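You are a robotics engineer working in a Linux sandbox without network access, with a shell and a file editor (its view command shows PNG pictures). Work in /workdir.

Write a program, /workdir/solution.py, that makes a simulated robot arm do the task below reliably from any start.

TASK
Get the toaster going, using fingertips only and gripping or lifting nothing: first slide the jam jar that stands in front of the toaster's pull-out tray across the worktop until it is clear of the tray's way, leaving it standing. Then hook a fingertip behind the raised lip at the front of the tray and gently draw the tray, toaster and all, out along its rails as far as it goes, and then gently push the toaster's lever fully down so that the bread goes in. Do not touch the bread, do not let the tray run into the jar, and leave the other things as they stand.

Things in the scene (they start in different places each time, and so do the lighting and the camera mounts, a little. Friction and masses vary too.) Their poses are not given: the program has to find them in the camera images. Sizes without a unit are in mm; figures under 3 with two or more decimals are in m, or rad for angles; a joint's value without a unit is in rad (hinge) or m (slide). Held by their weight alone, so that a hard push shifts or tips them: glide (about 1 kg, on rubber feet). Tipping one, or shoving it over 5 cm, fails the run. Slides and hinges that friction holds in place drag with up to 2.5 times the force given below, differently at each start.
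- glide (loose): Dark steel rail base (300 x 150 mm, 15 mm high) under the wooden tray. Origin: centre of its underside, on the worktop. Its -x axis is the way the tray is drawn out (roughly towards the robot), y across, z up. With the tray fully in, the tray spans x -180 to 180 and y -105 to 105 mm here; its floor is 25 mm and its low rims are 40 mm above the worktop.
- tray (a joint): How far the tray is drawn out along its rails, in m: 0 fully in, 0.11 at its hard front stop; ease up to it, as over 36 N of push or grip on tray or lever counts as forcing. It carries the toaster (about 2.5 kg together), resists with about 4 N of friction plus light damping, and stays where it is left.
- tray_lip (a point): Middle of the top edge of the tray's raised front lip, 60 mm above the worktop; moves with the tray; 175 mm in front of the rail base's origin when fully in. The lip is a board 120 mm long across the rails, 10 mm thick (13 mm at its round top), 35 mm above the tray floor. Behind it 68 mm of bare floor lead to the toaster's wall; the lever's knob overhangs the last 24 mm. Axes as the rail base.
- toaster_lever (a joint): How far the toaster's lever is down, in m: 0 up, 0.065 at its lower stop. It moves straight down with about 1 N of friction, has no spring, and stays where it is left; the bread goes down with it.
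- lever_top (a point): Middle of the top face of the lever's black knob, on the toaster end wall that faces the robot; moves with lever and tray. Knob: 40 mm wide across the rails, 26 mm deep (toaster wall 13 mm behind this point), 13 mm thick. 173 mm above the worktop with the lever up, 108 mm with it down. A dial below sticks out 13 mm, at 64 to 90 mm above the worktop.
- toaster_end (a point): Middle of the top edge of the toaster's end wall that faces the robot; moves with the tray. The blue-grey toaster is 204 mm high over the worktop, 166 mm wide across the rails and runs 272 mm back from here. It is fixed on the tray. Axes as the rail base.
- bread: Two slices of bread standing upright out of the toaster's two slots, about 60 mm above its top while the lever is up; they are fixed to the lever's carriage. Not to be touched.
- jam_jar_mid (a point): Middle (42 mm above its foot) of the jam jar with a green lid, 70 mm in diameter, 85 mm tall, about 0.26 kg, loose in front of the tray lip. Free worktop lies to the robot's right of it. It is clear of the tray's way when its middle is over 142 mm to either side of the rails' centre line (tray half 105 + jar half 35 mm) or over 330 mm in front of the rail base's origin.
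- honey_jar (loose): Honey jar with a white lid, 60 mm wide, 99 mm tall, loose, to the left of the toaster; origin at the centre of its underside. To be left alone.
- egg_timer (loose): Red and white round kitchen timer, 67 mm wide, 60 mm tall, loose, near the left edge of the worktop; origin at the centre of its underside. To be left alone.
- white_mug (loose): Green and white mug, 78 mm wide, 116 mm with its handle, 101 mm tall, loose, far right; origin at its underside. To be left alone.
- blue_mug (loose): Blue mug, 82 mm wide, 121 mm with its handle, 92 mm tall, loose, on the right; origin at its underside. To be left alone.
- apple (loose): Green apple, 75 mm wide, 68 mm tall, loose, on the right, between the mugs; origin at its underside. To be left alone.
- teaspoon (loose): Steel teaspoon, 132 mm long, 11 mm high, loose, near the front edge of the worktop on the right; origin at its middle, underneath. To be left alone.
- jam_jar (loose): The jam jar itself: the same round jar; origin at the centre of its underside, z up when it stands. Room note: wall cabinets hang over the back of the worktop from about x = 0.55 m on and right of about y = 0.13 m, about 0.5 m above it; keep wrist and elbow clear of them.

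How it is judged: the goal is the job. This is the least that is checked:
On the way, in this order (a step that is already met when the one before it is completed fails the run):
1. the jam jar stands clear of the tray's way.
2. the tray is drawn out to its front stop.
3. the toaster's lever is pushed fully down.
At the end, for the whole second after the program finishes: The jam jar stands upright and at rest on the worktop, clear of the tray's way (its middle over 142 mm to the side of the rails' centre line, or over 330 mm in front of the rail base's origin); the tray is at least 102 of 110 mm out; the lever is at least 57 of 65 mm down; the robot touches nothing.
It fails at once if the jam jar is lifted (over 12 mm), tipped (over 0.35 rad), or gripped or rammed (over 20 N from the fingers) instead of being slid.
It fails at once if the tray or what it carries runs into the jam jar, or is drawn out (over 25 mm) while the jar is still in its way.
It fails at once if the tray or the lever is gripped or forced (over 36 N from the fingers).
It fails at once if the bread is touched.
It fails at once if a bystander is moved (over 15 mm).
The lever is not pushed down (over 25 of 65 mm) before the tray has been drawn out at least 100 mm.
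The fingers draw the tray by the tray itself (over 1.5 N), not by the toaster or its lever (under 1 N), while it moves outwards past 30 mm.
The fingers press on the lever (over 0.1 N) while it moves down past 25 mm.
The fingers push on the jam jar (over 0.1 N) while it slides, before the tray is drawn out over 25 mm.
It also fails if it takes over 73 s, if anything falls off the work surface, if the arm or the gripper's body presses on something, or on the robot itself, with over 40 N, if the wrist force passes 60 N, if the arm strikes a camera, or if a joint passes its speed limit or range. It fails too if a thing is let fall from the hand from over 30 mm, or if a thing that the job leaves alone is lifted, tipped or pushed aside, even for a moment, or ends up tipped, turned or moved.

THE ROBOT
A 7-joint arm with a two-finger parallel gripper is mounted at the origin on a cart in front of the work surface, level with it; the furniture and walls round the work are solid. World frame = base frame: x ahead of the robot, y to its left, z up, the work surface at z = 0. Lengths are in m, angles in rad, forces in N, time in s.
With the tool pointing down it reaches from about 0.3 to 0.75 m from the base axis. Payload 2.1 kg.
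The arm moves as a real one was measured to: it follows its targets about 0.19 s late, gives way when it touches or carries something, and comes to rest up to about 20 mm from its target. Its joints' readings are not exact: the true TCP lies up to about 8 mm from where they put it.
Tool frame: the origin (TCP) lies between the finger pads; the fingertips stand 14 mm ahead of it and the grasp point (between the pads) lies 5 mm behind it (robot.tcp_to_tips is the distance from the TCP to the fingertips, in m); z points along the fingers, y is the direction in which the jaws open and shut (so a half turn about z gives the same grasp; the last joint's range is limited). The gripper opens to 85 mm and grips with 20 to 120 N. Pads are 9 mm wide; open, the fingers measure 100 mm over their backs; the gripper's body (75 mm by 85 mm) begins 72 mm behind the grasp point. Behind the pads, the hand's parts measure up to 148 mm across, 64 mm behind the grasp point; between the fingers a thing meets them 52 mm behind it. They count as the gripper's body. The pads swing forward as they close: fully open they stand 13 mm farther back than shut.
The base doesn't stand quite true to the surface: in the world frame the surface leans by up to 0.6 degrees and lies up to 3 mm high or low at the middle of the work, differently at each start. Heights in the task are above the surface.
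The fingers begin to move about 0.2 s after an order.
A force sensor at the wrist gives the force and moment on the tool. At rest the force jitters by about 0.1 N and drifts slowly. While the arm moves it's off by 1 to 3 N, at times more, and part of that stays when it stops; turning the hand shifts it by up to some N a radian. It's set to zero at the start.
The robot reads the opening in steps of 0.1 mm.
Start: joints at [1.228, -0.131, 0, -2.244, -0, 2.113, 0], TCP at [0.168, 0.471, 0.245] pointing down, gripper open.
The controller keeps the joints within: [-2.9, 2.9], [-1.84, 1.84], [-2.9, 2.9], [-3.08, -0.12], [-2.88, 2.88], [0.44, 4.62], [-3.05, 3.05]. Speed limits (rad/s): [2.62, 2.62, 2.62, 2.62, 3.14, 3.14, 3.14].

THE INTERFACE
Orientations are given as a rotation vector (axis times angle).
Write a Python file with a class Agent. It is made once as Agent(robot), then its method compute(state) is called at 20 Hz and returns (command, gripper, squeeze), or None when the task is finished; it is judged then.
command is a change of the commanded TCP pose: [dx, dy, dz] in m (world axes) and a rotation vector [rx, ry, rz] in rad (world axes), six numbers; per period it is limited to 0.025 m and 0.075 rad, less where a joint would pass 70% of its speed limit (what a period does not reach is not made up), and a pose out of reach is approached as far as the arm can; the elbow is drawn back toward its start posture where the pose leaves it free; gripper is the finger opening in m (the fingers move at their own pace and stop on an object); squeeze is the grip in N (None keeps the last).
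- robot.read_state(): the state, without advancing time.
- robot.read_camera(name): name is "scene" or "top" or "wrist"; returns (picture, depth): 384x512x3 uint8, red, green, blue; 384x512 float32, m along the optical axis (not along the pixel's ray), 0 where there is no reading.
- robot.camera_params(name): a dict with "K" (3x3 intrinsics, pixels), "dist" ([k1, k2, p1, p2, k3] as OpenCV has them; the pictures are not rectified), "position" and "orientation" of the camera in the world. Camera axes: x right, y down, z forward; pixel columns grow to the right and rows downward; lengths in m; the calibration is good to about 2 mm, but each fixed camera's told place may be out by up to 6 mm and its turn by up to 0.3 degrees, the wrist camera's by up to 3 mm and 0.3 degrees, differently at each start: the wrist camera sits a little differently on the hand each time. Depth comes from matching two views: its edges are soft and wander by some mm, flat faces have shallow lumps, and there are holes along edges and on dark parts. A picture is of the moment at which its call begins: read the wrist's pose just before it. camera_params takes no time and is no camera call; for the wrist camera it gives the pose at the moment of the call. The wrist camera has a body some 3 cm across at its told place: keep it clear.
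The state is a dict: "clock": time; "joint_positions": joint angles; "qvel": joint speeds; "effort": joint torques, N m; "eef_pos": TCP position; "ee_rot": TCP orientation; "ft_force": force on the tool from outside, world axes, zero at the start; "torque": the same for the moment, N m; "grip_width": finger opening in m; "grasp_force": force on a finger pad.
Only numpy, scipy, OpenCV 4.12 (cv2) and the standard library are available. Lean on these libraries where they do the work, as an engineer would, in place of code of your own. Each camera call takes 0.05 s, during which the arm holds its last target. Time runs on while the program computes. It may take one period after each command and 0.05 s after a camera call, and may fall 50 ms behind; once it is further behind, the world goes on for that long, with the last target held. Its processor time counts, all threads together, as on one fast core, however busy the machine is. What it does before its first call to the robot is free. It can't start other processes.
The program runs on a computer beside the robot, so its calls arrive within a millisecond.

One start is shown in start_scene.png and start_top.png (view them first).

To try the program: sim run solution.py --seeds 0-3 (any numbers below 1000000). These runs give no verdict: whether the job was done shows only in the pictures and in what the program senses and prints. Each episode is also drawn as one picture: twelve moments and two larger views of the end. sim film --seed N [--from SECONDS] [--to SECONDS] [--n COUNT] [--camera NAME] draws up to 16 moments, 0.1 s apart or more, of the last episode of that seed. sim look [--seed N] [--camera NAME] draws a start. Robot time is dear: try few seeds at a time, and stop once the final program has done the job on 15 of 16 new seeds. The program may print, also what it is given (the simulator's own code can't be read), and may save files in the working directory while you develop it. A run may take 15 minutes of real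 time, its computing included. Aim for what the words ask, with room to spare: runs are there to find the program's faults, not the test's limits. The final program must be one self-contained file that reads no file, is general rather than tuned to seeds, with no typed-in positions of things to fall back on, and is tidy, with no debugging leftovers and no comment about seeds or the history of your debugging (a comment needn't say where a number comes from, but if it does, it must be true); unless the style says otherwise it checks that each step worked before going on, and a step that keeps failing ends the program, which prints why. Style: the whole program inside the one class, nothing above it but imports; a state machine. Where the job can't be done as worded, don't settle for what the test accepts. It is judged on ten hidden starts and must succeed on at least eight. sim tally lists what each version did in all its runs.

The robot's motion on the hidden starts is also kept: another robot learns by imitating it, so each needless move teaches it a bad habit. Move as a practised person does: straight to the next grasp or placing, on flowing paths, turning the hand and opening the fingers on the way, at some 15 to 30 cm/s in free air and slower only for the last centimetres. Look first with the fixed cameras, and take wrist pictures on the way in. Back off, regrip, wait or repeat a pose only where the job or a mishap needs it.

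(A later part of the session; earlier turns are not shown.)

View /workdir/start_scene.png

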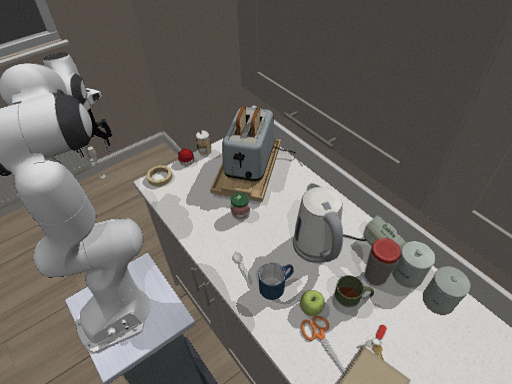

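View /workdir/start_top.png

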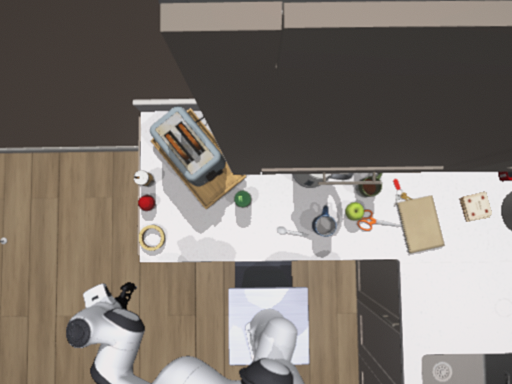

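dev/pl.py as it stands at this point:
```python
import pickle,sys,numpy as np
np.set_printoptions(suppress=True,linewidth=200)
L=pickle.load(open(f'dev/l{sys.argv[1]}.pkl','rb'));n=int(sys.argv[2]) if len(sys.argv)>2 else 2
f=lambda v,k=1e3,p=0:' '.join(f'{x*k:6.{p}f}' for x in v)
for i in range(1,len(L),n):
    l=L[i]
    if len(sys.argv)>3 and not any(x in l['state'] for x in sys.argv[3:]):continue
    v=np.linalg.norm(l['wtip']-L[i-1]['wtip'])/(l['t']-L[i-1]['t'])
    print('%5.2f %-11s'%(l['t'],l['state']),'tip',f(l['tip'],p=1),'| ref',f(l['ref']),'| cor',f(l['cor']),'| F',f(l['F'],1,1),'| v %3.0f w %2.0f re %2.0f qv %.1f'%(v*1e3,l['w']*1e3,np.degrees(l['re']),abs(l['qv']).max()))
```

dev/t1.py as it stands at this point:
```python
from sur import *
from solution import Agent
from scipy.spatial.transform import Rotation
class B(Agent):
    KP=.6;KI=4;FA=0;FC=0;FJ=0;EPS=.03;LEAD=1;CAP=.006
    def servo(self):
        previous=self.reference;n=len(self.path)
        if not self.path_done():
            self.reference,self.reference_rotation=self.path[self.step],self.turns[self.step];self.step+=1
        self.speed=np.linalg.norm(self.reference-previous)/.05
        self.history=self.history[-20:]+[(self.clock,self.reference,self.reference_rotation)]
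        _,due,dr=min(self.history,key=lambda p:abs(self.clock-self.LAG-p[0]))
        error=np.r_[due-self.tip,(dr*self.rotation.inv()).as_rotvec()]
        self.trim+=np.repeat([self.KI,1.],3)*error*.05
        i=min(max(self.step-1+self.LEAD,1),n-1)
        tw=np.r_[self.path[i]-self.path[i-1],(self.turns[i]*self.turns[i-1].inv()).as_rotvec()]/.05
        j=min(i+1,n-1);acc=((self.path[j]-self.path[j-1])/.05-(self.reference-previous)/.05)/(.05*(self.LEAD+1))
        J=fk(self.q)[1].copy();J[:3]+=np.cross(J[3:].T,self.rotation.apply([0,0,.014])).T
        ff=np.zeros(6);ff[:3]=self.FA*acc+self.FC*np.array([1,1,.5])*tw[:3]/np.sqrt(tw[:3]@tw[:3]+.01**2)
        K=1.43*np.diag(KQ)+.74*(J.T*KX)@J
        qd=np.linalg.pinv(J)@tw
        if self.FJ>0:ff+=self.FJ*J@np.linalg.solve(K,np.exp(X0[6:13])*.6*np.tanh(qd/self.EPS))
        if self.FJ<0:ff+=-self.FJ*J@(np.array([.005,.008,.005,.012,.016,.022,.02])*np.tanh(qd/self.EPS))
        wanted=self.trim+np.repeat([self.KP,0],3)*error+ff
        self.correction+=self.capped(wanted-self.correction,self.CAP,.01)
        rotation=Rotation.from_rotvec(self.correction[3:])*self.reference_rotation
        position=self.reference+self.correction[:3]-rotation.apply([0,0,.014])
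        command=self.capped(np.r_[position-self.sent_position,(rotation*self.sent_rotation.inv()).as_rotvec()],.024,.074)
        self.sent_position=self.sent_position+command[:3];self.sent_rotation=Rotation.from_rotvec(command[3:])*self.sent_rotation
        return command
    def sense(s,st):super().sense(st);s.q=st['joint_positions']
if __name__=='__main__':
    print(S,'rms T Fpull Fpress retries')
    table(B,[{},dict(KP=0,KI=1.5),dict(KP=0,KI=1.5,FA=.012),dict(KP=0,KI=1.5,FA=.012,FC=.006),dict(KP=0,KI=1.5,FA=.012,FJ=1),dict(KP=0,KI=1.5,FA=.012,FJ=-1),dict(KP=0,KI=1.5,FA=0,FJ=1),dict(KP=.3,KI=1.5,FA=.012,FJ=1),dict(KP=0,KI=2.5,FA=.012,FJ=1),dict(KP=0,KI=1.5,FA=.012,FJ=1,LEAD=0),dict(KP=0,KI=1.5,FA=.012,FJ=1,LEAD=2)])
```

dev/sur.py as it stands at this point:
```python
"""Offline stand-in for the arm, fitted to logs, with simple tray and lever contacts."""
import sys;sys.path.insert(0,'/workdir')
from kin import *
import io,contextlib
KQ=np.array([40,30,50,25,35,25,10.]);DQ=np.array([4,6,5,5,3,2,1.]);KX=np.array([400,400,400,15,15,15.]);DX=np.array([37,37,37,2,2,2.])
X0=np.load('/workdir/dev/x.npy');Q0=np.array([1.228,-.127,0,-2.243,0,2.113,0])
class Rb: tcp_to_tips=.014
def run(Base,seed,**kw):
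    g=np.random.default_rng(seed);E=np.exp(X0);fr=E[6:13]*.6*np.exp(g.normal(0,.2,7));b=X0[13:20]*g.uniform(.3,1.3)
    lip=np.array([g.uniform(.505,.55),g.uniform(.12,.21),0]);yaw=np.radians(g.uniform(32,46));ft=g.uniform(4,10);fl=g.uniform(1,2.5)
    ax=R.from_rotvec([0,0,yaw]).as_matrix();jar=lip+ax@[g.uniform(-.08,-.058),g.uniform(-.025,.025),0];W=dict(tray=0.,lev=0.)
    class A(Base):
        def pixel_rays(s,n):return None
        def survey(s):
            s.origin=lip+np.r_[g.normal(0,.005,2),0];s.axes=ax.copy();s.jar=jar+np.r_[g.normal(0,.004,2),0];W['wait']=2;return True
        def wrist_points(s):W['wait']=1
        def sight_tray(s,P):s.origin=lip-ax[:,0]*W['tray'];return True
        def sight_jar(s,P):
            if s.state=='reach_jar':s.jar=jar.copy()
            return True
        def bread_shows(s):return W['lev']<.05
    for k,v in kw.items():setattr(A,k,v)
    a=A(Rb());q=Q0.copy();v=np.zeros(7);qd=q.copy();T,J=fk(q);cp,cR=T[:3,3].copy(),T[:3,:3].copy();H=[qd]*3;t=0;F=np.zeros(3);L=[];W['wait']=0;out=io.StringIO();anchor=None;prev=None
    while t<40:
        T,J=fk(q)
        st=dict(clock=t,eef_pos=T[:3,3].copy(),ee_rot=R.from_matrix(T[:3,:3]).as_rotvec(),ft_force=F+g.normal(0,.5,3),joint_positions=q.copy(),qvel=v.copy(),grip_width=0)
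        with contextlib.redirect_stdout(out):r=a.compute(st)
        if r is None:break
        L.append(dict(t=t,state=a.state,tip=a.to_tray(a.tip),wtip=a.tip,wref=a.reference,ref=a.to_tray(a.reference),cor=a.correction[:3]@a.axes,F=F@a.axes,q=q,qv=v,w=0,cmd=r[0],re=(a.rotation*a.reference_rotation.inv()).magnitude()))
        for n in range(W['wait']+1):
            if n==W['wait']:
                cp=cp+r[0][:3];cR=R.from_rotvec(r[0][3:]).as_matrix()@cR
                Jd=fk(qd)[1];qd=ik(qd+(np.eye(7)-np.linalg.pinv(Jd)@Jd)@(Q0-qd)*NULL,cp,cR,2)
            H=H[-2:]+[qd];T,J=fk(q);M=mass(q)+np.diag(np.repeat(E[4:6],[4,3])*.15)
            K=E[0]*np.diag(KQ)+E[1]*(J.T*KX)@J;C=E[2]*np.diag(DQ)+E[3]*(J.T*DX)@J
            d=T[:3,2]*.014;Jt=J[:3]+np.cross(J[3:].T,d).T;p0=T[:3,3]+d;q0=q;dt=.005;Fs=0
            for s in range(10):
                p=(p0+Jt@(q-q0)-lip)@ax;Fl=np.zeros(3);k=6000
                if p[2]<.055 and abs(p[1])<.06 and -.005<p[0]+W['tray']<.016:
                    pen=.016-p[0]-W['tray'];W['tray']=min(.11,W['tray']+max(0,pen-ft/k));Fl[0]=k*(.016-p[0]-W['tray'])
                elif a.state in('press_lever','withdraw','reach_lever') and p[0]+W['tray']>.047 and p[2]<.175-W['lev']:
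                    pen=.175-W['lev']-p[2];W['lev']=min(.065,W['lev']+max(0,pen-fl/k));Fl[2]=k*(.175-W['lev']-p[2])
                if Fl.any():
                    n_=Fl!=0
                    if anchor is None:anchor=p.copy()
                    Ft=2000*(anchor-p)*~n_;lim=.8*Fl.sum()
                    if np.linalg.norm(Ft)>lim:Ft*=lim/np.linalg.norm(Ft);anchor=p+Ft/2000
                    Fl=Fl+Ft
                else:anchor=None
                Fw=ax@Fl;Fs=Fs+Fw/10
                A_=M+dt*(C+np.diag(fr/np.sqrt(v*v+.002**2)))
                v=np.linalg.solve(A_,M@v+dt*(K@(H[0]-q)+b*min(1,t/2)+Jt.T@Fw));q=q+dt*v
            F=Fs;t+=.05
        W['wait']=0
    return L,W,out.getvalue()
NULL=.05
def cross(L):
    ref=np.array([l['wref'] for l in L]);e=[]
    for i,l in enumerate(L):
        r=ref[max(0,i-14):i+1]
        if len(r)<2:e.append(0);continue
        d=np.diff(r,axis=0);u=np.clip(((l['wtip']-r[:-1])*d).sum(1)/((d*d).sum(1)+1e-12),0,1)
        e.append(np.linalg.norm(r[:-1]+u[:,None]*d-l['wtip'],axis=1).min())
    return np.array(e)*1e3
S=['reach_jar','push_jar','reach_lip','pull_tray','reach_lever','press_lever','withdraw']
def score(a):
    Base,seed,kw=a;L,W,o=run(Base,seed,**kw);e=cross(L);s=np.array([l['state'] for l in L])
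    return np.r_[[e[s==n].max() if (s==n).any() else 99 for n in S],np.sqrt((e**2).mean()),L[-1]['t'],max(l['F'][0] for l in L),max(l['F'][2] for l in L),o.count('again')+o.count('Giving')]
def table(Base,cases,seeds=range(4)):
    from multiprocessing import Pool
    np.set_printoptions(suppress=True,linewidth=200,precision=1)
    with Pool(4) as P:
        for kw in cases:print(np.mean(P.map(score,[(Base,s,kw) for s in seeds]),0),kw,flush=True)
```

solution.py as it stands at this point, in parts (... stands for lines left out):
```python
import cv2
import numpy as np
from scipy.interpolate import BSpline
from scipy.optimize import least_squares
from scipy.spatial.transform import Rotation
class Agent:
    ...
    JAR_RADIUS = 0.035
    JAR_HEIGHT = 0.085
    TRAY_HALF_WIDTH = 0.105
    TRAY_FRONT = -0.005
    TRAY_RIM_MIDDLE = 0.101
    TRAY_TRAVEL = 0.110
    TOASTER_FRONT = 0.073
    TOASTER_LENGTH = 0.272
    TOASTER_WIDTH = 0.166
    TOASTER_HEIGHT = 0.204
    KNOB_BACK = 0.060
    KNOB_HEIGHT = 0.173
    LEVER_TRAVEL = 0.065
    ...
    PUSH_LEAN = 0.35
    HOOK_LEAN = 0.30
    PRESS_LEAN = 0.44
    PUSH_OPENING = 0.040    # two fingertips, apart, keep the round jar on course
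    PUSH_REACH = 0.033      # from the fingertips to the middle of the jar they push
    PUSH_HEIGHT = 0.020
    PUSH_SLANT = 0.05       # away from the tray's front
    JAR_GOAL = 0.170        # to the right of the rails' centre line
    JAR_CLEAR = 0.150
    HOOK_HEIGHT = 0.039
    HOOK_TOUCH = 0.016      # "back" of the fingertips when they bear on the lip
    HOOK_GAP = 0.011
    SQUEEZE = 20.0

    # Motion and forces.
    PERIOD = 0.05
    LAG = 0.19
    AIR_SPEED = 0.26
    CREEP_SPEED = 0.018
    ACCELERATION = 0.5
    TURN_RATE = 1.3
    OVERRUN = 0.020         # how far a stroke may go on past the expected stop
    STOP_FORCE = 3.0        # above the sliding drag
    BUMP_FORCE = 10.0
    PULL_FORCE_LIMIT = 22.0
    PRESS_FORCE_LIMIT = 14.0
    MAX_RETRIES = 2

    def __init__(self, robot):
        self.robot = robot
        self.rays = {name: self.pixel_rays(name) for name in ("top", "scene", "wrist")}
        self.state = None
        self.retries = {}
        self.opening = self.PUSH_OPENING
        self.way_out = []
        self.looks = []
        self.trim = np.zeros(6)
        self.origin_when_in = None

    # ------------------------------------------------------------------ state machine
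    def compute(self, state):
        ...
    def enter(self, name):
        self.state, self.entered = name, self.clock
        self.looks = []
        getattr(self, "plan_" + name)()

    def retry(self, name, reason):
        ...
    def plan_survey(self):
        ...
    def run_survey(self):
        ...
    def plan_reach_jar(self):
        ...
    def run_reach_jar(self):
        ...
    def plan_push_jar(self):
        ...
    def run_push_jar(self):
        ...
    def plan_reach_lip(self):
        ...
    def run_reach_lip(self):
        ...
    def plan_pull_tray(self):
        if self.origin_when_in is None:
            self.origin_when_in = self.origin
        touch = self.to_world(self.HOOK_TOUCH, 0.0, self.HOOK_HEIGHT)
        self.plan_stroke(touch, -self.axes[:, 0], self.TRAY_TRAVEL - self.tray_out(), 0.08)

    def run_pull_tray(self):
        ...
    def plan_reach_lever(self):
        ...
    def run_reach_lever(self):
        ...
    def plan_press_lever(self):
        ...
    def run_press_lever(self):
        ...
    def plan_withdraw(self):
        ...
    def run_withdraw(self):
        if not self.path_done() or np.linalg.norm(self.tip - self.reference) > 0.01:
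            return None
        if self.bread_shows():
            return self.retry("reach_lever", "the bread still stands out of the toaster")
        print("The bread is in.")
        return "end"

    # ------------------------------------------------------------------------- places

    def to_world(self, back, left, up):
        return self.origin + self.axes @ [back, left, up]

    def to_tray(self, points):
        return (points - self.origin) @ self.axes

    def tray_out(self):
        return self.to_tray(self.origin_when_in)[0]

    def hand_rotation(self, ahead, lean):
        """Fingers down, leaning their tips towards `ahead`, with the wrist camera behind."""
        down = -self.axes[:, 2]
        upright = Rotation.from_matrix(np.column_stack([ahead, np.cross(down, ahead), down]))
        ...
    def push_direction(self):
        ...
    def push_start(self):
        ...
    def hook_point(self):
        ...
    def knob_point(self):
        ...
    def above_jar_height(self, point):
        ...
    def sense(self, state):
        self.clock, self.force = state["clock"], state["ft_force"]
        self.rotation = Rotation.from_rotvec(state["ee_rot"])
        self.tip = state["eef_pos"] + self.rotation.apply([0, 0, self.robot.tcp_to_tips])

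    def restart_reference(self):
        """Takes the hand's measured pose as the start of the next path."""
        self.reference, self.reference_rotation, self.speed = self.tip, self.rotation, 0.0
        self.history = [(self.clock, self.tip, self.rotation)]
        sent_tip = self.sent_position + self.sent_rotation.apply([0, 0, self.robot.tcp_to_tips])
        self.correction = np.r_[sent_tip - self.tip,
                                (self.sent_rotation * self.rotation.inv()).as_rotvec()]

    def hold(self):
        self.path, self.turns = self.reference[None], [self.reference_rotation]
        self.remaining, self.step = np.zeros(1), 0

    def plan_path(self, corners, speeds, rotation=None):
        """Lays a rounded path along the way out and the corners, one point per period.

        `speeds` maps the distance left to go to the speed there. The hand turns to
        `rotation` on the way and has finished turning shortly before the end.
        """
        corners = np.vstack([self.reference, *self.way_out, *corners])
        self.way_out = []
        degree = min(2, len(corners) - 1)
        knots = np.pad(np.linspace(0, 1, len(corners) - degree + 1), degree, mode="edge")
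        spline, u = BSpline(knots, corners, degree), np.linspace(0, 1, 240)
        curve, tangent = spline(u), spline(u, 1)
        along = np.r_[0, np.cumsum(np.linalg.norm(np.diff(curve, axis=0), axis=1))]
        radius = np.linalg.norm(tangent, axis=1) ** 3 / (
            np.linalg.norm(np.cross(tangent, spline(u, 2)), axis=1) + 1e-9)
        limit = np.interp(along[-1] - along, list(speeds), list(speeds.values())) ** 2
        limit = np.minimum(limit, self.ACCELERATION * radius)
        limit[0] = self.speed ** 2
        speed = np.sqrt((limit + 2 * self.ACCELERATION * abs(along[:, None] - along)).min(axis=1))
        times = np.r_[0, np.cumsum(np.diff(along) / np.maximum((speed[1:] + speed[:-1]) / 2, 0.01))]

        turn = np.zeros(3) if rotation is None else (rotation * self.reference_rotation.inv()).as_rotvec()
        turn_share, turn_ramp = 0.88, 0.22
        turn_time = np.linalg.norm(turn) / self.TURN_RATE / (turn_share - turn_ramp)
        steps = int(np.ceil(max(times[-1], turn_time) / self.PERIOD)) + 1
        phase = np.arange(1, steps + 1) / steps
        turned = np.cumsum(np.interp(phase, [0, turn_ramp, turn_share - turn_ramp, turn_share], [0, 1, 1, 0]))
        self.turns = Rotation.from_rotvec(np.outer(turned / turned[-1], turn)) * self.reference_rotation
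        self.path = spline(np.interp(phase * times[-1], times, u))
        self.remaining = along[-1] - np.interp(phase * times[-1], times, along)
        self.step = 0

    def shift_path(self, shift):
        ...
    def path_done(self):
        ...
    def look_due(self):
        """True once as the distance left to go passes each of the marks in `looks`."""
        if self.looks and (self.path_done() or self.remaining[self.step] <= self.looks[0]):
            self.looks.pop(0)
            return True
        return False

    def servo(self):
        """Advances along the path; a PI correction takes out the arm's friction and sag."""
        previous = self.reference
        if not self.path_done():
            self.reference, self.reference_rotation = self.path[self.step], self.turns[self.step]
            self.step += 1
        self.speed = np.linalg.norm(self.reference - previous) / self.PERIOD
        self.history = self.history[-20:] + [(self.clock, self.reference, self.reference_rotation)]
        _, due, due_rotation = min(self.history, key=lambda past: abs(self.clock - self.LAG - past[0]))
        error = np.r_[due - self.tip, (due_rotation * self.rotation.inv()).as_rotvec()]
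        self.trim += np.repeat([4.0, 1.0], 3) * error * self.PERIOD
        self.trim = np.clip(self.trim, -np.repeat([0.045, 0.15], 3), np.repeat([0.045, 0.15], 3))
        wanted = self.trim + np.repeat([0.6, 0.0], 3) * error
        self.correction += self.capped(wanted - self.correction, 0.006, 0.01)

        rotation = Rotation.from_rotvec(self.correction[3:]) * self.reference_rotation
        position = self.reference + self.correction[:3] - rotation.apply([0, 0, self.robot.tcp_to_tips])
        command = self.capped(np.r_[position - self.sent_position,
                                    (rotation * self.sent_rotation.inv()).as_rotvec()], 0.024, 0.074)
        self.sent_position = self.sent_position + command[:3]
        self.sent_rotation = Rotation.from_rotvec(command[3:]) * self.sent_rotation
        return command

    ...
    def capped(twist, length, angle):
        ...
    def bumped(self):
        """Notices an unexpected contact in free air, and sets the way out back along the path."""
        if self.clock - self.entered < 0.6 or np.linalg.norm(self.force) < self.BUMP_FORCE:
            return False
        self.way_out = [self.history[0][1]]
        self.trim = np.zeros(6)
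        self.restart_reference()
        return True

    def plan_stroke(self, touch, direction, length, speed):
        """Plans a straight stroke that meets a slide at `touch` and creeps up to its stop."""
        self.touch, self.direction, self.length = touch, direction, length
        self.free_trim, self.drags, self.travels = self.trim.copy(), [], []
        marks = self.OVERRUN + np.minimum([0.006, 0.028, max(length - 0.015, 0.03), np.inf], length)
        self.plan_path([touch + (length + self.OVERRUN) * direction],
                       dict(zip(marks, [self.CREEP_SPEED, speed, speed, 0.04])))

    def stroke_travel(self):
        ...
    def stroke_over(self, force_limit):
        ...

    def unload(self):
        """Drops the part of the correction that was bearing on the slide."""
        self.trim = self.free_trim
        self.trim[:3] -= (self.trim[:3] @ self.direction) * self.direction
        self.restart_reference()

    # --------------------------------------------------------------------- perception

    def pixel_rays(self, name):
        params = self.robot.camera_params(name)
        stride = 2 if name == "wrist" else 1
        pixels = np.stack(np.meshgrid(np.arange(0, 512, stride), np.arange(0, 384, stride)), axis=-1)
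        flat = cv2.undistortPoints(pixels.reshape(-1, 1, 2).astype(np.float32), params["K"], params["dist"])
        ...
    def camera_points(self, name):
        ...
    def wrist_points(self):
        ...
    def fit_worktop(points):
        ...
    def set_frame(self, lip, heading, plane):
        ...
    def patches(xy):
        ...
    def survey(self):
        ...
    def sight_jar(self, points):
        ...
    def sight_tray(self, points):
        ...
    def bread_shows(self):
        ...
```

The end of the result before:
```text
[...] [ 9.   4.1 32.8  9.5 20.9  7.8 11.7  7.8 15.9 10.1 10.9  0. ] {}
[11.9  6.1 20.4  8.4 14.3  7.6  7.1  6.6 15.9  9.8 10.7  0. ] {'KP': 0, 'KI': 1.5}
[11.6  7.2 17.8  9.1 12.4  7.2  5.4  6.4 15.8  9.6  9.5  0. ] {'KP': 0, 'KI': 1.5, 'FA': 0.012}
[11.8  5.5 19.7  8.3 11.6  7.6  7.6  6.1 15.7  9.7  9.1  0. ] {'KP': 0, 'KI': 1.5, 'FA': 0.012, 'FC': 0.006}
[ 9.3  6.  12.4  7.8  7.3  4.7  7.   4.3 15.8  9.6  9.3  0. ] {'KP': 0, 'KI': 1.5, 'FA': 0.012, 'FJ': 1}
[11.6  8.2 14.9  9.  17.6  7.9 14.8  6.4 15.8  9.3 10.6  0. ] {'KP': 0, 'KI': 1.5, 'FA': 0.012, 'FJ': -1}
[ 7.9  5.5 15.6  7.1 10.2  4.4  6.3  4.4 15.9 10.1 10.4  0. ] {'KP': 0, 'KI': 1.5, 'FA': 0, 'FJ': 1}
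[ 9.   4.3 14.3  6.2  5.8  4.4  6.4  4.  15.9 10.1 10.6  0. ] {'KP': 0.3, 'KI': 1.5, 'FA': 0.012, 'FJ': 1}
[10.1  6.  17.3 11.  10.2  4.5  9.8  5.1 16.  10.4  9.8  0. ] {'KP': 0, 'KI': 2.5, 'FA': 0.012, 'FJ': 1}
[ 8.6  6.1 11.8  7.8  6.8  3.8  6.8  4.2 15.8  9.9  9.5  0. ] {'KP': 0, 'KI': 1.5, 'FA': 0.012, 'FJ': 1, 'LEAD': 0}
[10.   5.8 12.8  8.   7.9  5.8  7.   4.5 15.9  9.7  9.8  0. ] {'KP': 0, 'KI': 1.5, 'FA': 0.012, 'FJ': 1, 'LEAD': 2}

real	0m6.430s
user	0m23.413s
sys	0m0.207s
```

```bash
cd /workdir; python3 - <<'E'
s=open('solution.py').read()
def rep(a,b):
    global s
    assert s.count(a)==1,a
    s=s.replace(a,b)
def between(a,b,new):
    global s
    i=s.index(a);j=s.index(b,i);s=s[:i]+new+s[j:]
between('    # Motion and forces.','    def __init__','''    # The arm: its links (a, d, alpha; the last ends at the fingertips), and the springs and
    # joint friction that were fitted to its recorded motion.
    LINKS = [(0, 0.333, 0), (0, 0, -np.pi / 2), (0, 0.316, np.pi / 2), (0.0825, 0, np.pi / 2),
             (-0.0825, 0.384, -np.pi / 2), (0, 0, np.pi / 2), (0.088, 0.298, np.pi / 2)]
    JOINT_STIFFNESS = np.diag([57.0, 43.0, 72.0, 36.0, 50.0, 36.0, 14.0])
    HAND_STIFFNESS = np.diag([300.0, 300.0, 300.0, 11.0, 11.0, 11.0])
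    JOINT_FRICTION = np.array([0.8, 1.0, 0.7, 1.3, 1.2, 1.6, 0.5])
    PERIOD = 0.05
    LAG = 0.19
    INERTIA_LEAD = 0.008    # s^2, times the path's acceleration
    P_GAIN = 0.3
    I_GAIN = 1.5

    # Speeds and forces.
    AIR_SPEED = 0.26
    CREEP_SPEED = 0.02
    ACCELERATION = 0.5
    TURN_RATE = 1.3
    STOP_FORCE = 2.5        # above the sliding drag
    BUMP_FORCE = 10.0
    PULL_FORCE_LIMIT = 22.0
    PRESS_FORCE_LIMIT = 14.0
    MAX_RETRIES = 2

''')
rep('''        self.origin_when_in = None
''','''        self.twist = np.zeros(6)
        self.stroke = None
        self.lip_at_start = None
''')
between('        if self.origin_when_in is None','    # ------------------------------------------------------------------------- places','''        if self.lip_at_start is None:
            self.lip_at_start = self.origin
        touch = self.to_world(self.HOOK_TOUCH, 0.0, self.HOOK_HEIGHT)
        self.plan_stroke(touch, -self.axes[:, 0], self.TRAY_TRAVEL - self.tray_drawn(),
                         speed=0.08, slack=0.018, force_limit=self.PULL_FORCE_LIMIT)

    def run_pull_tray(self):
        outcome = self.run_stroke()
        if outcome is None:
            return None
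        back, up = self.axes[:, 0], self.axes[:, 2]
        self.way_out = [self.reference + 0.007 * back, self.reference + 0.07 * up]
        if outcome == "missed":
            return self.retry("reach_lip", "the fingers did not catch the lip")
        self.origin = self.origin - self.travels[-1] * back
        if outcome == "jammed":
            return self.retry("reach_lip", "the tray jammed before its stop")
        self.drawn_at_stop = None
        return "reach_lever"

    def plan_reach_lever(self):
        self.plan_path([self.to_world(0.010, 0.0, self.KNOB_HEIGHT + 0.030),
                        self.to_world(self.KNOB_BACK, 0.0, self.KNOB_HEIGHT + 0.030),
                        self.knob_point() + 0.008 * self.axes[:, 2]],
                       {0.0: 0.04, 0.02: 0.06, 0.10: 0.22},
                       self.hand_rotation(self.axes[:, 0], self.PRESS_LEAN))
        self.looks = [0.085]

    def run_reach_lever(self):
        if self.bumped():
            return self.retry("reach_lever", "the hand met something on its way to the lever")
        if self.look_due():
            planned = self.knob_point()
            if not self.sight_tray(self.wrist_points()):
                return self.retry("reach_lever", "the wrist camera does not show the tray")
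            if (self.knob_point() - planned) @ self.axes[:, 0] > 0.007:
                return self.retry("reach_lip", "the tray is not where its stop was felt")
            self.drawn_at_stop = self.tray_drawn()
            print(f"The tray is at its stop, drawn by {1000 * self.drawn_at_stop:.0f} mm.")
            self.shift_path(self.knob_point() - planned)
        return "press_lever" if self.path_done() else None

    def plan_press_lever(self):
        self.plan_stroke(self.knob_point(), -self.axes[:, 2], self.LEVER_TRAVEL,
                         speed=0.06, slack=0.006, force_limit=self.PRESS_FORCE_LIMIT)

    def run_press_lever(self):
        outcome = self.run_stroke()
        if outcome is None:
            return None
        self.way_out = [self.reference + self.axes @ [-0.008, 0.0, 0.018]]
        if outcome != "stop":
            return self.retry("reach_lever", f"the press {outcome} at {1000 * self.travels[-1]:.0f} mm")
        print(f"The lever is at its stop, {1000 * self.travels[-1]:.0f} mm down.")
        return "withdraw"

    def plan_withdraw(self):
        self.plan_path([self.to_world(0.02, 0.0, self.KNOB_HEIGHT - 0.015)], {0.0: 0.0, 0.03: 0.15})

    def run_withdraw(self):
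        if not self.path_done():
            return None
        if self.sight_tray(self.wrist_points()) and self.tray_drawn() < self.drawn_at_stop - 0.004:
            return self.retry("reach_lip", "the tray has slid back")
        if self.bread_shows():
            return self.retry("reach_lever", "the bread still stands out of the toaster")
        print(f"The bread is in; the tray is still drawn by {1000 * self.tray_drawn():.0f} mm.")
        return "end"

''')
rep('''    def tray_out(self):
        return self.to_tray(self.origin_when_in)[0]''','''    def tray_drawn(self):
        return self.to_tray(self.lip_at_start)[0]''')
rep('''        self.clock, self.force = state["clock"], state["ft_force"]
''','''        self.clock, self.force, self.joints = state["clock"], state["ft_force"], state["joint_positions"]
''')
rep('''self.reference, self.reference_rotation, self.speed = self.tip, self.rotation, 0.0
''','''self.reference, self.reference_rotation, self.twist = self.tip, self.rotation, np.zeros(6)
''')
rep('limit[0] = self.speed ** 2','limit[0] = self.twist[:3] @ self.twist[:3]')
between('    def servo(self)','        rotation = Rotation.from_rotvec(self.correction','''    def jacobian(self):
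        """Maps joint speeds to the fingertips' twist."""
        frame, place, axes, places = np.eye(3), np.zeros(3), [], []
        for (a, d, alpha), angle in zip(self.LINKS, self.joints):
            place = place + a * frame[:, 0]
            frame = frame @ Rotation.from_euler("XZ", [alpha, angle]).as_matrix()
            place = place + d * frame[:, 2]
            axes.append(frame[:, 2])
            places.append(place)
        return np.hstack([np.cross(axes, place - np.array(places)), axes]).T

    def servo(self):
        """Takes the path's next point and commands it, corrected for how the arm gives way."""
        twist = np.zeros(6)
        if not self.path_done():
            point, turn = self.path[self.step], self.turns[self.step]
            twist = np.r_[point - self.reference, (turn * self.reference_rotation.inv()).as_rotvec()] / self.PERIOD
            self.reference, self.reference_rotation = point, turn
            self.step += 1
        acceleration, self.twist = (twist - self.twist)[:3] / self.PERIOD, twist

        self.history = self.history[-20:] + [(self.clock, self.reference, self.reference_rotation)]
        _, due, due_rotation = min(self.history, key=lambda past: abs(self.clock - self.LAG - past[0]))
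        error = np.r_[due - self.tip, (due_rotation * self.rotation.inv()).as_rotvec()]

        jacobian = self.jacobian()
        give = jacobian @ np.linalg.inv(self.JOINT_STIFFNESS + jacobian.T @ self.HAND_STIFFNESS @ jacobian)
        lead = give @ (self.JOINT_FRICTION * np.tanh(np.linalg.pinv(jacobian) @ twist / 0.03))
        lead[:3] += self.INERTIA_LEAD * np.clip(acceleration, -self.ACCELERATION, self.ACCELERATION)
        if self.stroke is not None:
            # Along a stroke the arm is left to yield; across it, its give is made up for.
            across = np.eye(3) - np.outer(self.stroke, self.stroke)
            load = max(-self.force @ self.stroke, 0.0) * self.stroke
            error[:3] = across @ error[:3]
            lead[:3] += across @ give[:3] @ jacobian[:3].T @ load
        elif self.clock < self.unloaded_at:
            error[:] = 0.0
        self.trim = self.capped(self.trim + self.I_GAIN * error * self.PERIOD, 0.03, 0.15)
        self.correction += self.capped(lead + self.trim + self.P_GAIN * error - self.correction, 0.006, 0.015)

''')
between('    def plan_stroke','    # --------------------------------------------------------------------- perception','''    def plan_stroke(self, touch, direction, length, speed, slack, force_limit):
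        """Sets up a straight stroke that meets a slide at `touch` and eases up to its stop.

        The stop is expected `length` after the touch, or up to `slack` sooner.
        """
        self.touch, self.stroke, self.force_limit = touch, direction, force_limit
        self.earliest_stop, self.latest_stop = length - slack, length + 0.010
        self.speed_marks = ([self.earliest_stop - 0.3 * speed, self.earliest_stop - 0.05 * speed],
                            [speed, self.CREEP_SPEED])
        self.travels, self.drags = [], []

    def run_stroke(self):
        """Advances the stroke; once it is over, returns "stop", "jammed" or "missed"."""
        travel, resistance = (self.tip - self.touch) @ self.stroke, -self.force @ self.stroke
        self.travels.append(travel)
        stalled = len(self.travels) > 3 and travel - self.travels[-4] < 0.0012
        near_stop = travel > self.earliest_stop
        if not (stalled and near_stop):
            self.drags.append(resistance)
        overloaded = np.linalg.norm(self.force) > self.force_limit
        if near_stop and (overloaded or stalled and resistance > np.median(self.drags[-10:]) + self.STOP_FORCE):
            outcome = "stop"
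        elif overloaded:
            outcome = "jammed"
        elif travel > self.latest_stop:
            outcome = "missed"
        else:
            speed = min(np.interp(travel, *self.speed_marks), 0.04 if travel < 0.0 else np.inf,
                        max(self.twist[:3] @ self.stroke, 0.0) + self.ACCELERATION * self.PERIOD)
            self.hold()
            self.path = self.path + speed * self.PERIOD * self.stroke
            return None
        self.stroke = None
        self.restart_reference()
        self.unloaded_at = self.clock + 0.2 + 0.02 * np.linalg.norm(self.force)
        return outcome

''')
rep('''        self.stroke = None
        self.lip_at_start''','''        self.stroke = None
        self.unloaded_at = 0.0
        self.lip_at_start''')
rep('''        self.path, self.turns = self.reference[None], [self.reference_rotation]
        self.remaining, self.step = np.zeros(1), 0
''','''        self.path, self.turns = self.reference[None], [self.reference_rotation]
        self.step = 0
''')
rep("self.clock - self.entered < 0.6 or","self.clock < self.unloaded_at + 0.3 or")
rep('''        self.state, self.entered = name, self.clock
        self.looks = []
''','''        self.state, self.looks = name, []
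''')
rep('''        self.trim = np.zeros(6)
        self.restart_reference()
        return True''','''        self.trim = np.zeros(6)
        self.restart_reference()
        self.unloaded_at = self.clock + 0.3
        return True''')
open('solution.py','w').write(s)
E
sed -i "s/W=dict(tray=0.,lev=0.)/W=dict(tray=g.uniform(0,.01),lev=0.)/" dev/sur.py
cat > dev/t2.py <<'E'
from sur import *
from solution import Agent
if __name__=='__main__':
    print(S,'rms T Fpull Fpress retries')
    table(Agent,[{},dict(P_GAIN=0),dict(P_GAIN=.5),dict(I_GAIN=1),dict(I_GAIN=2.2),dict(INERTIA_LEAD=0),dict(INERTIA_LEAD=.015),dict(LAG=.24),dict(TURN_RATE=1.)],range(8))
    L,W,o=run(Agent,1);print(W,o);pickle.dump(L,open('dev/lS.pkl','wb'))
E
export OMP_NUM_THREADS=1 OPENBLAS_NUM_THREADS=1; python3 dev/t2.py; python3 dev/pl.py S 2 lip pull lever withdraw
```

```text
['reach_jar', 'push_jar', 'reach_lip', 'pull_tray', 'reach_lever', 'press_lever', 'withdraw'] rms T Fpull Fpress retries
[ 7.2  3.9 12.7  7.1  9.2  3.2  5.6  4.  15.7 13.1 11.1  0. ] {}
[ 8.3  5.8 12.7  7.5 10.7  5.3  6.6  4.7 15.7 13.  10.2  0. ] {'P_GAIN': 0}
[ 6.6  3.2 12.8  7.2  8.6  2.9  5.8  3.7 15.7 12.6 11.5  0. ] {'P_GAIN': 0.5}
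[ 6.9  3.8 10.7  6.5  8.6  3.1  5.3  3.7 15.7 12.8 11.2  0. ] {'I_GAIN': 1}
[ 7.3  3.9 13.4  7.9  9.8  3.1  6.5  4.2 15.6 12.6 11.5  0. ] {'I_GAIN': 2.2}
[ 7.7  3.8 17.2  6.6 10.1  2.7  6.2  4.4 15.6 12.1 10.7  0. ] {'INERTIA_LEAD': 0}
[ 7.2  4.3 10.2  7.1  9.4  4.1  6.   3.8 15.7 13.3 11.2  0. ] {'INERTIA_LEAD': 0.015}
[ 7.1  2.5 10.4  5.1  7.2  4.8  5.   3.3 15.6 12.7 10.9  0. ] {'LAG': 0.24}
[ 5.7  2.9 13.6  6.3  8.9  3.3  5.5  3.7 16.5 12.5 11.1  0. ] {'TURN_RATE': 1.0}
{'tray': 0.11, 'lev': 0.065, 'wait': 1} The jar stands 170 mm off the centre line.
The tray is at its stop, drawn by 105 mm.
The lever is at its stop, 67 mm down.
The bread is in; the tray is still drawn by 105 mm.

 5.55 reach_lip   tip  -64.4 -136.9   20.0 | ref    -64   -134     22 | cor     -0      1      4 | F    0.0    0.0    0.0 | v  11 w  0 re  1 qv 0.2
 5.65 reach_lip   tip  -64.6 -137.4   19.7 | ref    -64   -128     26 | cor     -0      0      6 | F    0.0    0.0    0.0 | v   4 w  0 re  3 qv 0.1
 5.75 reach_lip   tip  -64.8 -137.5   22.1 | ref    -64   -120     36 | cor     -0      0      6 | F    0.0    0.0    0.0 | v  30 w  0 re  5 qv 0.3
 5.85 reach_lip   tip  -64.0 -135.0   26.1 | ref    -63   -112     51 | cor     -1      1      6 | F    0.0    0.0    0.0 | v  57 w  0 re  7 qv 0.4
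 6.00 reach_lip   tip  -61.3 -124.6   36.9 | ref    -63   -104     71 | cor     -1      2      7 | F    0.0    0.0    0.0 | v 113 w  0 re  9 qv 0.6
 6.10 reach_lip   tip  -59.7 -116.9   47.4 | ref    -62    -96     88 | cor     -0      6      4 | F    0.0    0.0    0.0 | v 132 w  0 re 12 qv 0.5
 6.20 reach_lip   tip  -59.0 -111.9   62.6 | ref    -58    -88    102 | cor     -1      7      4 | F    0.0    0.0    0.0 | v 165 w  0 re 13 qv 0.6
 6.30 reach_lip   tip  -57.8 -106.5   80.6 | ref    -52    -76    112 | cor     -1     10      5 | F    0.0    0.0    0.0 | v 200 w  0 re 13 qv 1.2
 6.40 reach_lip   tip  -54.7  -96.5   96.4 | ref    -44    -63    119 | cor     -1     12      4 | F    0.0    0.0    0.0 | v 186 w  0 re 13 qv 1.2
 6.50 reach_lip   tip  -49.5  -80.0  104.9 | ref    -33    -47    122 | cor     -2      8      4 | F    0.0    0.0    0.0 | v 198 w  0 re 13 qv 0.9
 6.60 reach_lip   tip  -43.7  -62.3  111.5 | ref    -23    -33    122 | cor     -2      3      2 | F    0.0    0.0    0.0 | v 195 w  0 re 13 qv 1.0
 6.70 reach_lip   tip  -36.2  -49.0  119.2 | ref    -14    -23    117 | cor      0      5      1 | F    0.0    0.0    0.0 | v 164 w  0 re 13 qv 1.2
 6.80 reach_lip   tip  -27.9  -38.5  123.7 | ref     -5    -14    108 | cor      5      4      1 | F    0.0    0.0    0.0 | v 136 w  0 re 13 qv 1.4
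 6.90 reach_lip   tip  -19.0  -25.1  123.1 | ref      4     -7     95 | cor      6     -0      4 | F    0.0    0.0    0.0 | v 174 w  0 re 14 qv 1.8
 7.05 reach_lip   tip   -4.3   -7.0  115.1 | ref     10     -4     83 | cor      6      4      2 | F    0.0    0.0    0.0 | v 156 w  0 re 11 qv 1.9
 7.15 reach_lip   tip    3.0   -3.1  106.3 | ref     15     -2     74 | cor      5      2     -1 | F    0.0    0.0    0.0 | v 121 w  0 re 11 qv 1.3
 7.25 reach_lip   tip    8.4    1.5   94.2 | ref     18     -1     66 | cor      6      1     -2 | F    0.0    0.0    0.0 | v 149 w  0 re 11 qv 1.6
 7.35 reach_lip   tip   10.6    6.2   78.8 | ref     20     -1     59 | cor      8     -0     -3 | F    0.0    0.0    0.0 | v 158 w  0 re  8 qv 1.6
 7.45 reach_lip   tip   13.7    4.4   67.1 | ref     22     -0     54 | cor      9     -0     -2 | F    0.0    0.0    0.0 | v 115 w  0 re  6 qv 1.2
 7.55 reach_lip   tip   17.6    0.0   59.4 | ref     24     -0     49 | cor     10     -1     -3 | F    0.0    0.0    0.0 | v  91 w  0 re  3 qv 0.9
 7.65 reach_lip   tip   21.3   -3.0   54.1 | ref     25     -0     44 | cor     10     -1     -4 | F    0.0    0.0    0.0 | v  66 w  0 re  1 qv 0.6
 7.75 reach_lip   tip   24.6   -2.5   49.7 | ref     26     -0     41 | cor      9     -0     -4 | F    0.0    0.0    0.0 | v  56 w  0 re  1 qv 0.4
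 7.85 reach_lip   tip   27.3    0.6   45.5 | ref     27     -0     40 | cor      7      0     -4 | F    0.0    0.0    0.0 | v  58 w  0 re  2 qv 0.3
 7.95 pull_tray   tip   29.1    3.5   41.9 | ref     27      0     39 | cor      4      2      0 | F    0.0    0.0    0.0 | v  48 w  0 re  2 qv 0.2
 8.05 pull_tray   tip   30.2    5.4   39.1 | ref     24      0     39 | cor     -3      0      2 | F    0.0    0.0    0.0 | v  31 w  0 re  2 qv 0.2
 8.15 pull_tray   tip   29.9    6.0   37.7 | ref     20      0     39 | cor     -1     -1      2 | F    0.0    0.0    0.0 | v  11 w  0 re  2 qv 0.1
 8.25 pull_tray   tip   27.7    3.0   36.7 | ref     16      0     39 | cor     -1     -0      3 | F    0.0    0.0    0.0 | v  44 w  0 re  2 qv 0.2
 8.35 pull_tray   tip   24.1    0.7   35.1 | ref     12      0     39 | cor     -1      0      4 | F    0.0    0.0    0.0 | v  45 w  0 re  1 qv 0.1
 8.45 pull_tray   tip   20.0    0.0   34.2 | ref      8      0     39 | cor     -1      1      5 | F    0.0    0.0    0.0 | v  41 w  0 re  1 qv 0.1
 8.55 pull_tray   tip   16.2    0.2   34.6 | ref      4      0     39 | cor     -1      0      6 | F    0.0    0.0    0.0 | v  38 w  0 re  1 qv 0.1
 8.65 pull_tray   tip   15.2    0.6   36.9 | ref     -4      0     39 | cor     -3     -2      1 | F    6.3   -0.4   -2.8 | v  31 w  0 re  0 qv 0.1
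 8.75 pull_tray   tip   14.4    1.1   38.1 | ref    -12      0     39 | cor     -1     -2     -0 | F    6.4   -1.3   -4.0 | v  17 w  0 re  1 qv 0.1
 8.85 pull_tray   tip   11.5    0.9   36.8 | ref    -20      0     39 | cor     -1     -2     -0 | F    7.2   -0.9   -2.6 | v  38 w  0 re  1 qv 0.2
 8.95 pull_tray   tip    7.5    0.4   35.8 | ref    -28      0     39 | cor     -1     -2      1 | F    7.2   -0.1    0.0 | v  44 w  0 re  1 qv 0.1
 9.05 pull_tray   tip    2.1    0.2   36.1 | ref    -36      0     39 | cor     -1     -2      1 | F    7.2    0.6    0.0 | v  58 w  0 re  1 qv 0.1
 9.15 pull_tray   tip   -4.9    0.4   36.5 | ref    -44      0     39 | cor     -1     -2      2 | F    7.2    0.4   -0.8 | v  74 w  0 re  1 qv 0.2
 9.25 pull_tray   tip  -12.9    0.8   36.7 | ref    -52      0     39 | cor     -1     -2      2 | F    7.2   -0.4   -1.3 | v  81 w  0 re  1 qv 0.2
 9.35 pull_tray   tip  -21.2    0.6   36.8 | ref    -60      0     39 | cor     -1     -2      2 | F    7.2   -0.3   -1.6 | v  84 w  0 re  0 qv 0.2
 9.45 pull_tray   tip  -29.7    0.5   36.8 | ref    -68      0     39 | cor     -1     -2      3 | F    7.2    0.0   -1.6 | v  85 w  0 re  0 qv 0.2
 9.55 pull_tray   tip  -38.2    0.4   36.9 | ref    -76      0     39 | cor     -1     -2      4 | F    7.2    0.2   -1.7 | v  85 w  0 re  0 qv 0.2
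 9.65 pull_tray   tip  -46.8    0.1   37.0 | ref    -84      0     39 | cor     -2     -3      3 | F    7.2    0.7   -2.0 | v  87 w  0 re  0 qv 0.2
 9.75 pull_tray   tip  -55.8   -0.2   37.2 | ref    -91      0     39 | cor      0     -2      5 | F    7.2    1.3   -2.3 | v  90 w  0 re  0 qv 0.2
 9.85 pull_tray   tip  -64.7   -0.1   37.1 | ref    -96      0     39 | cor      1     -1      5 | F    7.2    1.4   -2.4 | v  89 w  0 re  0 qv 0.2
 9.95 pull_tray   tip  -72.5   -0.1   37.6 | ref    -98      0     39 | cor      1     -0      4 | F    7.2    1.5   -2.9 | v  74 w  0 re  0 qv 0.2
10.05 pull_tray   tip  -78.6    0.4   38.0 | ref   -100      0     39 | cor     -1     -1      3 | F    7.2    0.6   -3.9 | v  56 w  0 re  0 qv 0.2
10.15 pull_tray   tip  -82.8    0.6   37.9 | ref   -102      0     39 | cor     -1     -1      4 | F    7.2   -0.0   -4.0 | v  39 w  0 re  0 qv 0.2
10.25 pull_tray   tip  -85.9    0.3   37.7 | ref   -104      0     39 | cor     -1     -1      3 | F    7.2    0.2   -3.5 | v  29 w  0 re  0 qv 0.1
10.35 pull_tray   tip  -88.1    0.4   37.8 | ref   -106      0     39 | cor     -1     -1      4 | F    7.2    0.5   -3.7 | v  20 w  0 re  0 qv 0.1
10.45 pull_tray   tip  -89.8    0.6   37.8 | ref   -108      0     39 | cor     -1     -1      4 | F    7.2   -0.1   -3.8 | v  17 w  0 re  0 qv 0.1
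10.55 pull_tray   tip  -91.3    0.4   38.1 | ref   -110      0     39 | cor     -1     -1      3 | F    9.6    0.2   -4.0 | v  12 w  0 re  0 qv 0.1
10.65 pull_tray   tip  -91.1    0.7   39.0 | ref   -112      0     39 | cor     -1     -1      2 | F    9.2   -0.1   -5.8 | v   8 w  0 re  0 qv 0.1
10.75 reach_lever tip   16.0    1.2   39.0 | ref     17      1     39 | cor    -17     -3      2 | F   11.4   -1.0   -6.1 | v   5 w  0 re  0 qv 0.2
10.85 reach_lever tip   15.6    0.8   39.1 | ref     19      1     43 | cor     -7     -0      8 | F   12.9   -0.8   -6.2 | v   6 w  0 re  0 qv 0.1
10.95 reach_lever tip   16.4    1.1   39.5 | ref     21      1     52 | cor      0      5     14 | F   11.0   -0.8   -6.8 | v  15 w  0 re  0 qv 0.1
11.05 reach_lever tip   17.8    0.4   41.4 | ref     20      1     66 | cor      0      5     14 | F    3.8   -0.0   -3.1 | v  37 w  0 re  1 qv 0.8
11.15 reach_lever tip   22.0   -1.3   49.3 | ref     19      1     84 | cor      1      5     14 | F    0.0    0.0    0.0 | v 108 w  0 re  3 qv 0.9
11.25 reach_lever tip   25.9   -1.8   61.8 | ref     17      1    105 | cor     -3      4     12 | F    0.0    0.0    0.0 | v 136 w  0 re  3 qv 1.0
11.35 reach_lever tip   27.3   -0.9   77.6 | ref     15      1    126 | cor     -5      4     14 | F    0.0    0.0    0.0 | v 167 w  0 re  3 qv 0.9
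11.45 reach_lever tip   25.7   -0.5   96.1 | ref     14      1    147 | cor     -6      6     16 | F    0.0    0.0    0.0 | v 192 w  0 re  3 qv 0.9
11.55 reach_lever tip   19.6   -0.8  117.2 | ref     11      0    167 | cor     -4      6     15 | F    0.0    0.0    0.0 | v 223 w  0 re  2 qv 0.9
11.70 reach_lever tip   14.1   -1.3  152.2 | ref     13      0    184 | cor      1      2     17 | F    0.0    0.0    0.0 | v 231 w  0 re  1 qv 0.7
11.80 reach_lever tip   13.4   -1.1  171.4 | ref     19      0    195 | cor      2      3     17 | F    0.0    0.0    0.0 | v 183 w  0 re  1 qv 0.5
11.90 reach_lever tip   15.0   -0.1  187.1 | ref     26      0    201 | cor      6      1      9 | F    0.0    0.0    0.0 | v 150 w  0 re  1 qv 0.4
12.00 reach_lever tip   19.7    1.1  199.9 | ref     35      0    203 | cor      6     -4      5 | F    0.0    0.0    0.0 | v 134 w  0 re  1 qv 0.2
12.10 reach_lever tip   27.0    2.1  206.6 | ref     43      0    202 | cor      3     -5      6 | F    0.0    0.0    0.0 | v  87 w  0 re  1 qv 0.4
12.20 reach_lever tip   33.1    2.9  209.0 | ref     50     -0    201 | cor      4     -6      5 | F    0.0    0.0    0.0 | v  59 w  0 re  1 qv 0.4
12.30 reach_lever tip   38.4    2.1  209.8 | ref     54     -0    197 | cor      6     -5      3 | F    0.0    0.0    0.0 | v  57 w  0 re  1 qv 0.3
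12.40 reach_lever tip   44.6    0.6  209.0 | ref     58      0    194 | cor      5     -4      1 | F    0.0    0.0    0.0 | v  66 w  0 re  1 qv 0.3
12.50 reach_lever tip   50.5    0.3  205.4 | ref     59     -0    189 | cor      4     -2     -1 | F    0.0    0.0    0.0 | v  72 w  0 re  1 qv 0.3
12.60 reach_lever tip   55.0    1.5  199.2 | ref     60      0    185 | cor      3     -2     -2 | F    0.0    0.0    0.0 | v  79 w  0 re  1 qv 0.3
12.70 press_lever tip   57.9    2.7  192.4 | ref     60     -0    183 | cor      2     -2      4 | F    0.0    0.0    0.0 | v  72 w  0 re  1 qv 0.3
12.80 press_lever tip   59.5    3.0  186.5 | ref     60     -0    180 | cor      3     -3     -3 | F    0.0    0.0    0.0 | v  58 w  0 re  1 qv 0.2
12.90 press_lever tip   59.0    3.5  182.5 | ref     60     -0    176 | cor      3     -3     -1 | F    0.0    0.0    0.0 | v  32 w  0 re  1 qv 0.1
13.00 press_lever tip   59.6    1.7  180.3 | ref     60     -0    172 | cor      3     -3     -0 | F    0.0    0.0    0.0 | v  31 w  0 re  0 qv 0.2
13.10 press_lever tip   60.1   -0.1  178.1 | ref     60     -0    168 | cor      3     -3     -0 | F    0.0    0.0    0.0 | v  29 w  0 re  0 qv 0.2
13.20 press_lever tip   60.3   -1.0  175.3 | ref     60     -0    164 | cor      2     -2     -0 | F    0.0    0.0    0.0 | v  29 w  0 re  0 qv 0.2
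13.30 press_lever tip   60.9   -1.2  172.7 | ref     60     -0    158 | cor      1     -1     -1 | F   -0.8    0.3    1.5 | v  26 w  0 re  0 qv 0.2
13.40 press_lever tip   61.3   -1.1  169.3 | ref     60     -0    152 | cor      0     -1     -1 | F   -1.2    0.1    1.5 | v  39 w  0 re  0 qv 0.3
13.50 press_lever tip   61.1   -0.9  164.4 | ref     60     -0    146 | cor      0     -1     -0 | F   -0.8   -0.3    1.5 | v  50 w  0 re  0 qv 0.3
13.60 press_lever tip   60.9   -0.7  159.2 | ref     60     -0    140 | cor      0     -1     -0 | F   -0.3   -0.7    1.5 | v  52 w  0 re  0 qv 0.3
13.70 press_lever tip   60.8   -0.7  153.7 | ref     60     -0    134 | cor      0     -1      0 | F   -0.2   -0.9    1.5 | v  57 w  0 re  0 qv 0.3
13.80 press_lever tip   60.7   -0.7  147.7 | ref     60     -0    128 | cor     -0     -1      0 | F    0.0   -0.7    1.5 | v  60 w  0 re  0 qv 0.4
13.90 press_lever tip   60.8   -0.7  141.8 | ref     60     -0    122 | cor      0     -2      1 | F   -0.0   -0.7    1.5 | v  60 w  0 re  0 qv 0.4
14.00 press_lever tip   60.8   -0.7  135.8 | ref     60     -0    116 | cor     -1     -1      1 | F   -0.1   -0.7    1.5 | v  60 w  0 re  0 qv 0.4
14.10 press_lever tip   60.9   -0.7  129.5 | ref     60     -0    111 | cor      0     -3      3 | F   -0.4   -0.8    1.5 | v  63 w  0 re  0 qv 0.5
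14.20 press_lever tip   60.7   -0.8  123.4 | ref     60     -0    107 | cor     -1     -2      4 | F    0.0   -0.6    1.5 | v  59 w  0 re  0 qv 0.5
14.30 press_lever tip   60.8   -0.7  118.3 | ref     60     -0    105 | cor     -0     -2      4 | F    0.0   -0.7    1.5 | v  49 w  0 re  0 qv 0.5
14.40 press_lever tip   60.7   -0.8  114.4 | ref     60     -0    103 | cor     -1     -2      3 | F    0.1   -0.7    1.5 | v  35 w  0 re  1 qv 0.4
14.50 press_lever tip   60.7   -0.8  111.4 | ref     60     -0    101 | cor     -0     -2      4 | F    0.1   -0.7    1.5 | v  30 w  0 re  1 qv 0.4
14.60 press_lever tip   60.7   -1.2  108.8 | ref     60     -0     99 | cor     -3     -1      4 | F    0.2   -0.2    3.7 | v  24 w  0 re  1 qv 0.3
14.70 press_lever tip   62.4   -2.1  107.9 | ref     60     -0     97 | cor    -12      4      4 | F   -2.3    1.8   11.1 | v  20 w  0 re  1 qv 0.3
14.80 withdraw    tip   63.0   -2.2  107.7 | ref     62     -2    110 | cor     -8      5      3 | F   -4.6    2.2   13.9 | v   1 w  0 re  0 qv 0.0
14.90 withdraw    tip   61.5   -2.2  108.6 | ref     58     -2    116 | cor     -6      5      8 | F   -2.1    2.2   12.2 | v  23 w  0 re  1 qv 0.4
15.00 withdraw    tip   59.8   -1.1  111.8 | ref     51     -2    125 | cor     -6      5      7 | F    0.0    0.0    0.0 | v  44 w  0 re  0 qv 0.8
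15.10 withdraw    tip   56.2    0.8  115.9 | ref     42     -1    136 | cor     -4      5      5 | F    0.0    0.0    0.0 | v  61 w  0 re  1 qv 0.9
15.20 withdraw    tip   51.2    1.0  121.9 | ref     34     -1    144 | cor     -2      5      3 | F    0.0    0.0    0.0 | v  85 w  0 re  2 qv 1.0
15.30 withdraw    tip   45.1    0.1  129.3 | ref     29     -1    150 | cor     -4      4      7 | F    0.0    0.0    0.0 | v  98 w  0 re  2 qv 0.8
15.40 withdraw    tip   39.1   -1.3  137.1 | ref     26     -0    153 | cor     -6      5     10 | F    0.0    0.0    0.0 | v 100 w  0 re  2 qv 0.6
15.50 withdraw    tip   32.7   -2.4  144.9 | ref     24     -0    155 | cor     -6      5     11 | F    0.0    0.0    0.0 | v 102 w  0 re  1 qv 0.5
15.60 withdraw    tip   26.6   -2.7  152.2 | ref     22     -0    156 | cor     -6      5     10 | F    0.0    0.0    0.0 | v  91 w  0 re  1 qv 0.4
15.70 withdraw    tip   22.4   -2.4  157.9 | ref     21     -0    157 | cor     -5      4      9 | F    0.0    0.0    0.0 | v  64 w  0 re  0 qv 0.3
15.80 withdraw    tip   20.3   -1.8  161.3 | ref     21     -0    157 | cor     -4      4      8 | F    0.0    0.0    0.0 | v  32 w  0 re  1 qv 0.1
15.90 withdraw    tip   19.7   -1.0  162.1 | ref     20     -0    158 | cor     -4      4      7 | F    0.0    0.0    0.0 | v  10 w  0 re  1 qv 0.0
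```

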